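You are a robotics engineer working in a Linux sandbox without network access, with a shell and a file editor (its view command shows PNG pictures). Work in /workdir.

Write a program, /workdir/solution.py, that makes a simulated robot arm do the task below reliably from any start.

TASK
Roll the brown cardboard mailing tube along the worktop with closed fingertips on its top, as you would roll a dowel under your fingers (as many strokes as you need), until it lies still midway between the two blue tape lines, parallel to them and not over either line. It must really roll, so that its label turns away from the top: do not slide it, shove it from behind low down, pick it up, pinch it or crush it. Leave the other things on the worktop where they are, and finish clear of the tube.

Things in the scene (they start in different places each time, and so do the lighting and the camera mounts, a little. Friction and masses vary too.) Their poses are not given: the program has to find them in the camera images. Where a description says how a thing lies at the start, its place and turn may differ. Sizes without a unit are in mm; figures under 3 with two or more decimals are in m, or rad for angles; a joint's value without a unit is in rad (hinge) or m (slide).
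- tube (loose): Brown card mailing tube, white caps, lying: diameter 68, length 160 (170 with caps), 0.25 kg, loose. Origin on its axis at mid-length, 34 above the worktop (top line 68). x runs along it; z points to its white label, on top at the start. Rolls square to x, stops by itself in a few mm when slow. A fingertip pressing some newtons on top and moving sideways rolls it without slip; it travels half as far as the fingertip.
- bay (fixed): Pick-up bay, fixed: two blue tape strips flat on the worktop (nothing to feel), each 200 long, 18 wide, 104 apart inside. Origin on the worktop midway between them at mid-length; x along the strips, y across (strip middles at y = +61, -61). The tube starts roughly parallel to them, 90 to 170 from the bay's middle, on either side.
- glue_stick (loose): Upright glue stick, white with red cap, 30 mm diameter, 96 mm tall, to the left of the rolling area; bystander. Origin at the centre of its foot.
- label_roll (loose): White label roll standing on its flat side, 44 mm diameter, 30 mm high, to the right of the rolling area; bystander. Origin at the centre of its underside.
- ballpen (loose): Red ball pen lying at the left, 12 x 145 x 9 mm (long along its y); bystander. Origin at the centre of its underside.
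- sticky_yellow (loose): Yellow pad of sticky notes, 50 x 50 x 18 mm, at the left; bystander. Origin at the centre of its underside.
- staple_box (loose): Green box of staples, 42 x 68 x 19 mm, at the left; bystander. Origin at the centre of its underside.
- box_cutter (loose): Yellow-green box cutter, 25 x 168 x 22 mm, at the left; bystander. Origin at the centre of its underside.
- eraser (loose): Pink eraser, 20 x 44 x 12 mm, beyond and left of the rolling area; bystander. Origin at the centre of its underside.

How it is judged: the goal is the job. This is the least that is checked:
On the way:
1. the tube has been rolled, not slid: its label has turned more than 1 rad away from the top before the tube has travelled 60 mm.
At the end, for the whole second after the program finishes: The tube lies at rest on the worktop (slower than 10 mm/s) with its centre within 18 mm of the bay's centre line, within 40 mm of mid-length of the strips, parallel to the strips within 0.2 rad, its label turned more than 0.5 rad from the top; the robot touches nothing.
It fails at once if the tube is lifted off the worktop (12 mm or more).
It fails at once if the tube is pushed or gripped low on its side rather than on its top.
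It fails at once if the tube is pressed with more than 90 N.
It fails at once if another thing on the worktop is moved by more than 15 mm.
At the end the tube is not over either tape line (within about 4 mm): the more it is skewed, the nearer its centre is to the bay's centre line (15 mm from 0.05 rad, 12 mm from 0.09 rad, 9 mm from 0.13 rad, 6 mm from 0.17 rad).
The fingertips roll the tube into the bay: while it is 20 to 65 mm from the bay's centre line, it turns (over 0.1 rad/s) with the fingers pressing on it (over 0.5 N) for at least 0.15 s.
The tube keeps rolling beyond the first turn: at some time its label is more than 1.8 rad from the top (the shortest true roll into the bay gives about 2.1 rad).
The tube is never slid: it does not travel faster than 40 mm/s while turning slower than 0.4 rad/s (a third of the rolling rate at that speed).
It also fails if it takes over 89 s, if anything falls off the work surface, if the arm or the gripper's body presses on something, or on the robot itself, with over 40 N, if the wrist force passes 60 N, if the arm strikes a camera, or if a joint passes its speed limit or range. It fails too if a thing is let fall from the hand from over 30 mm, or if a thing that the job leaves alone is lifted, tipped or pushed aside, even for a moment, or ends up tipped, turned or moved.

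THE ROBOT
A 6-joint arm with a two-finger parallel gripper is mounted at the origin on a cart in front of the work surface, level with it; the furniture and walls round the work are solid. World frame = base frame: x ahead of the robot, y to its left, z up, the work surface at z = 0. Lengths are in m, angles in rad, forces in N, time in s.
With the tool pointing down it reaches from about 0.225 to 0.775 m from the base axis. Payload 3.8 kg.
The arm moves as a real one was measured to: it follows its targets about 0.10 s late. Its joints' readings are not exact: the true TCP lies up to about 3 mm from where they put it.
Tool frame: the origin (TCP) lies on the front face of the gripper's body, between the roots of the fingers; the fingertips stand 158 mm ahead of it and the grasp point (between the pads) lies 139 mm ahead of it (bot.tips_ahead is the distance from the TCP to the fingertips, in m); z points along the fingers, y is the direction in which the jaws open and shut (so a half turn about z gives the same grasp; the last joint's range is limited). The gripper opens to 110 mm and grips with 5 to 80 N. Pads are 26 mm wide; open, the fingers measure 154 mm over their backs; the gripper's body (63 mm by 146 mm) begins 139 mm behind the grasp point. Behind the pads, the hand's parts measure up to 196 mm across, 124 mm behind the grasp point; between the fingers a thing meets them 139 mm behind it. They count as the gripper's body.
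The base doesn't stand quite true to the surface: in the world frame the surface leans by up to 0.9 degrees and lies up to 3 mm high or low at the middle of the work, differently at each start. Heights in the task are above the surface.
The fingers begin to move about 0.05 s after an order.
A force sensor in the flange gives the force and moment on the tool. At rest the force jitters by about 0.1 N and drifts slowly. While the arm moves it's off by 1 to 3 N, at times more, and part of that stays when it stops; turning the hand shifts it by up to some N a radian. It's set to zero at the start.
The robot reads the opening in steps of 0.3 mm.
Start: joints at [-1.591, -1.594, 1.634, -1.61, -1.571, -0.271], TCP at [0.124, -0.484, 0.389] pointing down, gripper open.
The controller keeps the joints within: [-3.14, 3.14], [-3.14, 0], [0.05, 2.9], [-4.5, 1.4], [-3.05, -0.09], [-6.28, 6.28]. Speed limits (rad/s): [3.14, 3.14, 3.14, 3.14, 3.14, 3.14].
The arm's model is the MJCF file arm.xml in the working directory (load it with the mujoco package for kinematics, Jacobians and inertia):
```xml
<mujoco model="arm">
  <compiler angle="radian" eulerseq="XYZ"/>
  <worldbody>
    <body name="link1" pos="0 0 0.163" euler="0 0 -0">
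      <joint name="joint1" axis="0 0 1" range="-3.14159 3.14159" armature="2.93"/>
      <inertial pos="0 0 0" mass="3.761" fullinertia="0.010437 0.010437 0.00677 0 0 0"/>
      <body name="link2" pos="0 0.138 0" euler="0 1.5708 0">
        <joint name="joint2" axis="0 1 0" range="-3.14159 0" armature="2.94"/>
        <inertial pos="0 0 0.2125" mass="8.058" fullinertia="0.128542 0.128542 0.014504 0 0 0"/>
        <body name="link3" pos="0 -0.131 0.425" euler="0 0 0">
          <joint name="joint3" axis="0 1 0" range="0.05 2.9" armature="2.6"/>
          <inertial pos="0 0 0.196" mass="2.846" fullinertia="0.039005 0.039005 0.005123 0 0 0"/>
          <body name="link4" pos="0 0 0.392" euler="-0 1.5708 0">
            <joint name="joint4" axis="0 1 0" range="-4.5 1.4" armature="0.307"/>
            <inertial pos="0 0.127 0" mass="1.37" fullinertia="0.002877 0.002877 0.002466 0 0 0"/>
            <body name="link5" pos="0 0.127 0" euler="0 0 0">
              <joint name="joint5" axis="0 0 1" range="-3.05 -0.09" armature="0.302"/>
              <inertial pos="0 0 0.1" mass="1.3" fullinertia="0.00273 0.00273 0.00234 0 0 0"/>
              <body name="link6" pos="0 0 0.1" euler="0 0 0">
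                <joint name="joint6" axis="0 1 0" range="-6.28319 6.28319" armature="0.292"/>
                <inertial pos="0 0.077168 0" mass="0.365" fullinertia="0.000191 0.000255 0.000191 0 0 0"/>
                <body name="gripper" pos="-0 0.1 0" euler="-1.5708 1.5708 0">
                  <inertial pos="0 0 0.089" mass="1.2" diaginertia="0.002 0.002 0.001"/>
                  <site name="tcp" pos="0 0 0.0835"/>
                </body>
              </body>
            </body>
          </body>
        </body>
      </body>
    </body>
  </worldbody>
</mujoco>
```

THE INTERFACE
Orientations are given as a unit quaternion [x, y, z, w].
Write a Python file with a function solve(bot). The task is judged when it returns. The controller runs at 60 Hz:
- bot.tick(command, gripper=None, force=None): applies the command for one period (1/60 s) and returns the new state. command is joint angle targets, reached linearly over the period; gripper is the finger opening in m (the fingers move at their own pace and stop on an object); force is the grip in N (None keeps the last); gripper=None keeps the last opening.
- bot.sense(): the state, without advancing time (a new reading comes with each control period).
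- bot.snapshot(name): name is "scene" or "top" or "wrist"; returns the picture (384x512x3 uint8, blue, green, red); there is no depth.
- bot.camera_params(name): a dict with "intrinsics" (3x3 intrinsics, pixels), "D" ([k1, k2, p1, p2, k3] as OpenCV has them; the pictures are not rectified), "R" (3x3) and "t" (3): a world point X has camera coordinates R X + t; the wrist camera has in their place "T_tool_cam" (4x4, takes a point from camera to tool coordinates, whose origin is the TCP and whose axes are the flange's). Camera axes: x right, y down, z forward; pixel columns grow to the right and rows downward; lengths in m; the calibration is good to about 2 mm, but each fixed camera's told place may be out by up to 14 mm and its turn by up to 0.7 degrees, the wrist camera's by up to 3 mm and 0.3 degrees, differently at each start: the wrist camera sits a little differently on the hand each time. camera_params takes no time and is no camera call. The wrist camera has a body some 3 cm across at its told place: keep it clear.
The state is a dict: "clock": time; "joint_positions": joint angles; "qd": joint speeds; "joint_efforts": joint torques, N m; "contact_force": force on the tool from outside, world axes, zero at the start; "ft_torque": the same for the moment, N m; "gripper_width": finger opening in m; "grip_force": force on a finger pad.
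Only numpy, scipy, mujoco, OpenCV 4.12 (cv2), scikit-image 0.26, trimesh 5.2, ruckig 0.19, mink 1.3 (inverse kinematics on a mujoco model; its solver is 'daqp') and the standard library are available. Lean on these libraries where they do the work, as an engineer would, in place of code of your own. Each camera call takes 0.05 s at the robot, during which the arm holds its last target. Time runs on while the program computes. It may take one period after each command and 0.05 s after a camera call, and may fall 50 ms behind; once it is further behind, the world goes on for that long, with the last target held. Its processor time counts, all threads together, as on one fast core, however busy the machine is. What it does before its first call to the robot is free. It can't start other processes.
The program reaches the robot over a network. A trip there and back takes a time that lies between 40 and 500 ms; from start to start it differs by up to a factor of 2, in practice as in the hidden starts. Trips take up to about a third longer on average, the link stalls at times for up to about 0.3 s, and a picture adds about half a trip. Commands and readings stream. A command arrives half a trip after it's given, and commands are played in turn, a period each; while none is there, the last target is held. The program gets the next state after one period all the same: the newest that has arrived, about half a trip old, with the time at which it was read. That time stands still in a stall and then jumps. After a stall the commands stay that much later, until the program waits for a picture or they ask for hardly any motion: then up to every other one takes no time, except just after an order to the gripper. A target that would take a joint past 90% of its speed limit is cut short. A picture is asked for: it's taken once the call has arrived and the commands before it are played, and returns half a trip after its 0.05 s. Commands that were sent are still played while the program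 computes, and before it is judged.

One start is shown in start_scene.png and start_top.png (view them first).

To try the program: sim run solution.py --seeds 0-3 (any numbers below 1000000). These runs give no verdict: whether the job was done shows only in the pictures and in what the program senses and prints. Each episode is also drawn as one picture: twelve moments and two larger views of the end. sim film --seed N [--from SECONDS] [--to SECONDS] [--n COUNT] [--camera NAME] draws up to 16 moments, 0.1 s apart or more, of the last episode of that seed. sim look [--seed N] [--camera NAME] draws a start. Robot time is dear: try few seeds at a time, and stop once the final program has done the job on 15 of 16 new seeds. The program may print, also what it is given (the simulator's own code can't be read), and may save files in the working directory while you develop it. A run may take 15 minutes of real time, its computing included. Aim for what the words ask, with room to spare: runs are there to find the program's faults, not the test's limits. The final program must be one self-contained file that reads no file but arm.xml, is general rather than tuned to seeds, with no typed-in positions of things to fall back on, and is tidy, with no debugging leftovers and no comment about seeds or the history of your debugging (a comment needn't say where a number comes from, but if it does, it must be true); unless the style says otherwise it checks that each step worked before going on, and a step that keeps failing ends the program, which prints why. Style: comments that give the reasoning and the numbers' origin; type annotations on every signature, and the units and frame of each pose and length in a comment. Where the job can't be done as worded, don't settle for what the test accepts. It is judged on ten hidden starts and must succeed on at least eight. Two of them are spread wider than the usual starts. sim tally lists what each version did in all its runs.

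View /workdir/start_scene.png

View /workdir/start_top.png

```bash
cd /workdir; ls -la; cat arm.xml | head -5; sim --help; sim run --help; sim look --help; sim film --help; nproc
```

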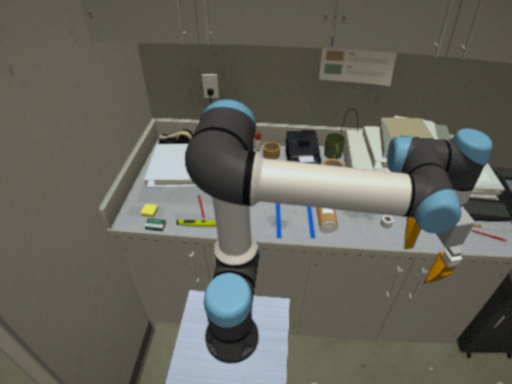

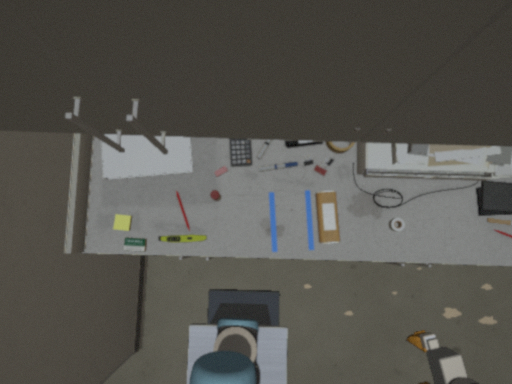

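```text
total 568
drwxr-xr-x  3 agent agent   4096 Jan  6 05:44 .
drwxr-xr-x 23 root  root    4096 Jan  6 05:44 ..
-rw-r--r--  1 agent agent   1907 Jan  1  1970 arm.xml
drwxr-xr-x  2 agent agent   4096 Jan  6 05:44 pics
-rw-r--r--  1 agent agent 284981 Jan  1  1970 start_scene.png
-rw-r--r--  1 agent agent 275780 Jan  1  1970 start_top.png
<mujoco model="arm">
  <compiler angle="radian" eulerseq="XYZ"/>
  <worldbody>
    <body name="link1" pos="0 0 0.163" euler="0 0 -0">
      <joint name="joint1" axis="0 0 1" range="-3.14159 3.14159" armature="2.93"/>
usage: sim [-h] {run,look,film,tally} ...

positional arguments:
  {run,look,film,tally}

options:
  -h, --help            show this help message and exit
usage: sim run [-h] [--seeds SEEDS] [--film] program

positional arguments:
  program

options:
  -h, --help     show this help message and exit
  --seeds SEEDS
  --film
usage: sim look [-h] [--seed SEED] [--camera CAMERA]

options:
  -h, --help       show this help message and exit
  --seed SEED
  --camera CAMERA
usage: sim film [-h] [--seed SEED] [--from START] [--to STOP] [--n N]
                [--camera CAMERA]

options:
  -h, --help       show this help message and exit
  --seed SEED
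  --from START
  --to STOP
  --n N
  --camera CAMERA
4
```

```bash
cd /workdir; cat > probe.py <<'E'
import numpy as np, cv2, pickle, time
def solve(bot):
    np.set_printoptions(precision=4, suppress=True)
    s=bot.sense(); print(s, bot.tips_ahead)
    d={}
    for n in ("scene","top","wrist"):
        p=bot.camera_params(n); print(n,p)
        if 'R' in p: print('pos',-np.array(p['R']).T@np.array(p['t']))
        d[n]=(p,bot.snapshot(n)); print(bot.sense()['clock'])
    pickle.dump(d,open('probe_%d.pkl'%int(time.time()*10),'wb'))
    print([a for a in dir(bot) if not a.startswith('_')])
E
sim run probe.py --seeds 0; for s in 1 2 3 4 5 6; do sim look --seed $s --camera top; done; ls . pics
```

```text
seed 0: ran (1.77 s)
  peaks (forces smoothed over 0.04 s; joint_speed as a share of its limit): {'wrist_N': 0.04, 'joint_speed': 0.0}
  printed:
    {'clock': 0.0, 'joint_positions': array([-1.5913, -1.5943,  1.6338, -1.6103, -1.5708, -0.2713]), 'qd': array([ 0.0006, -0.0003, -0.0009, -0.0012, -0.0007,  0.0001]), 'joint_efforts': array([ -0.0876, -23.1297, -24.5728,  -2.8639,  -0.0051,   0.0161]), 'contact_force': array([0., 0., 0.]), 'ft_torque': array([-0.0001, -0.0013,  0.0008]), 'grip_force': 0.0, 'gripper_width': 0.110424} 0.1578
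    scene {'intrinsics': array([[366.874 ,   0.    , 260.9123],
           [  0.    , 366.874 , 189.1489],
           [  0.    ,   0.    ,   1.    ]]), 'D': array([-0.1116,  0.    ,  0.    ,  0.    ,  0.    ]), 'R': array([[ 0.0403, -0.9985, -0.0379],
           [-0.6738,  0.0008, -0.7389],
           [ 0.7378,  0.0553, -0.6728]]), 't': array([-0.0825,  0.4172,  1.0479])}
    pos [-0.4887 -0.1407  1.0101]
    0.1083
    top {'intrinsics': array([[408.4066,   0.    , 257.9638],
           [  0.    , 408.4066, 192.2076],
           [  0.    ,   0.    ,   1.    ]]), 'D': array([0.0373, 0.    , 0.    , 0.    , 0.    ]), 'R': array([[-0.003 , -1.    , -0.0071],
           [-0.9941,  0.0038, -0.1086],
           [ 0.1086,  0.0067, -0.9941]]), 't': array([-0.0244,  0.6014,  1.3086])}
    pos [ 0.4556 -0.0355  1.3659]
    0.25
    wrist {'intrinsics': array([[415.9342,   0.    , 249.063 ],
           [  0.    , 415.9342, 188.0077],
           [  0.    ,   0.    ,   1.    ]]), 'D': array([-0.0327,  0.    ,  0.    ,  0.    ,  0.    ]), 'T_tool_cam': array([[-0.0001,  0.977 ,  0.2133, -0.0705],
           [-1.    , -0.0001,  0.0001,  0.016 ],
           [ 0.0001, -0.2133,  0.977 , -0.0631],
           [ 0.    ,  0.    ,  0.    ,  1.    ]])}
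    0.4417
    ['PlanningError', 'camera_params', 'sense', 'snapshot', 'tick', 'tips_ahead']
1 run
picture: /workdir/pics/look_1.png
picture: /workdir/pics/look_2.png
picture: /workdir/pics/look_3.png
picture: /workdir/pics/look_4.png
picture: /workdir/pics/look_5.png
picture: /workdir/pics/look_6.png
.:
arm.xml
pics
probe.py
probe_17992142682.pkl
start_scene.png
start_top.png

pics:
look_1.png
look_2.png
look_3.png
look_4.png
look_5.png
look_6.png
```

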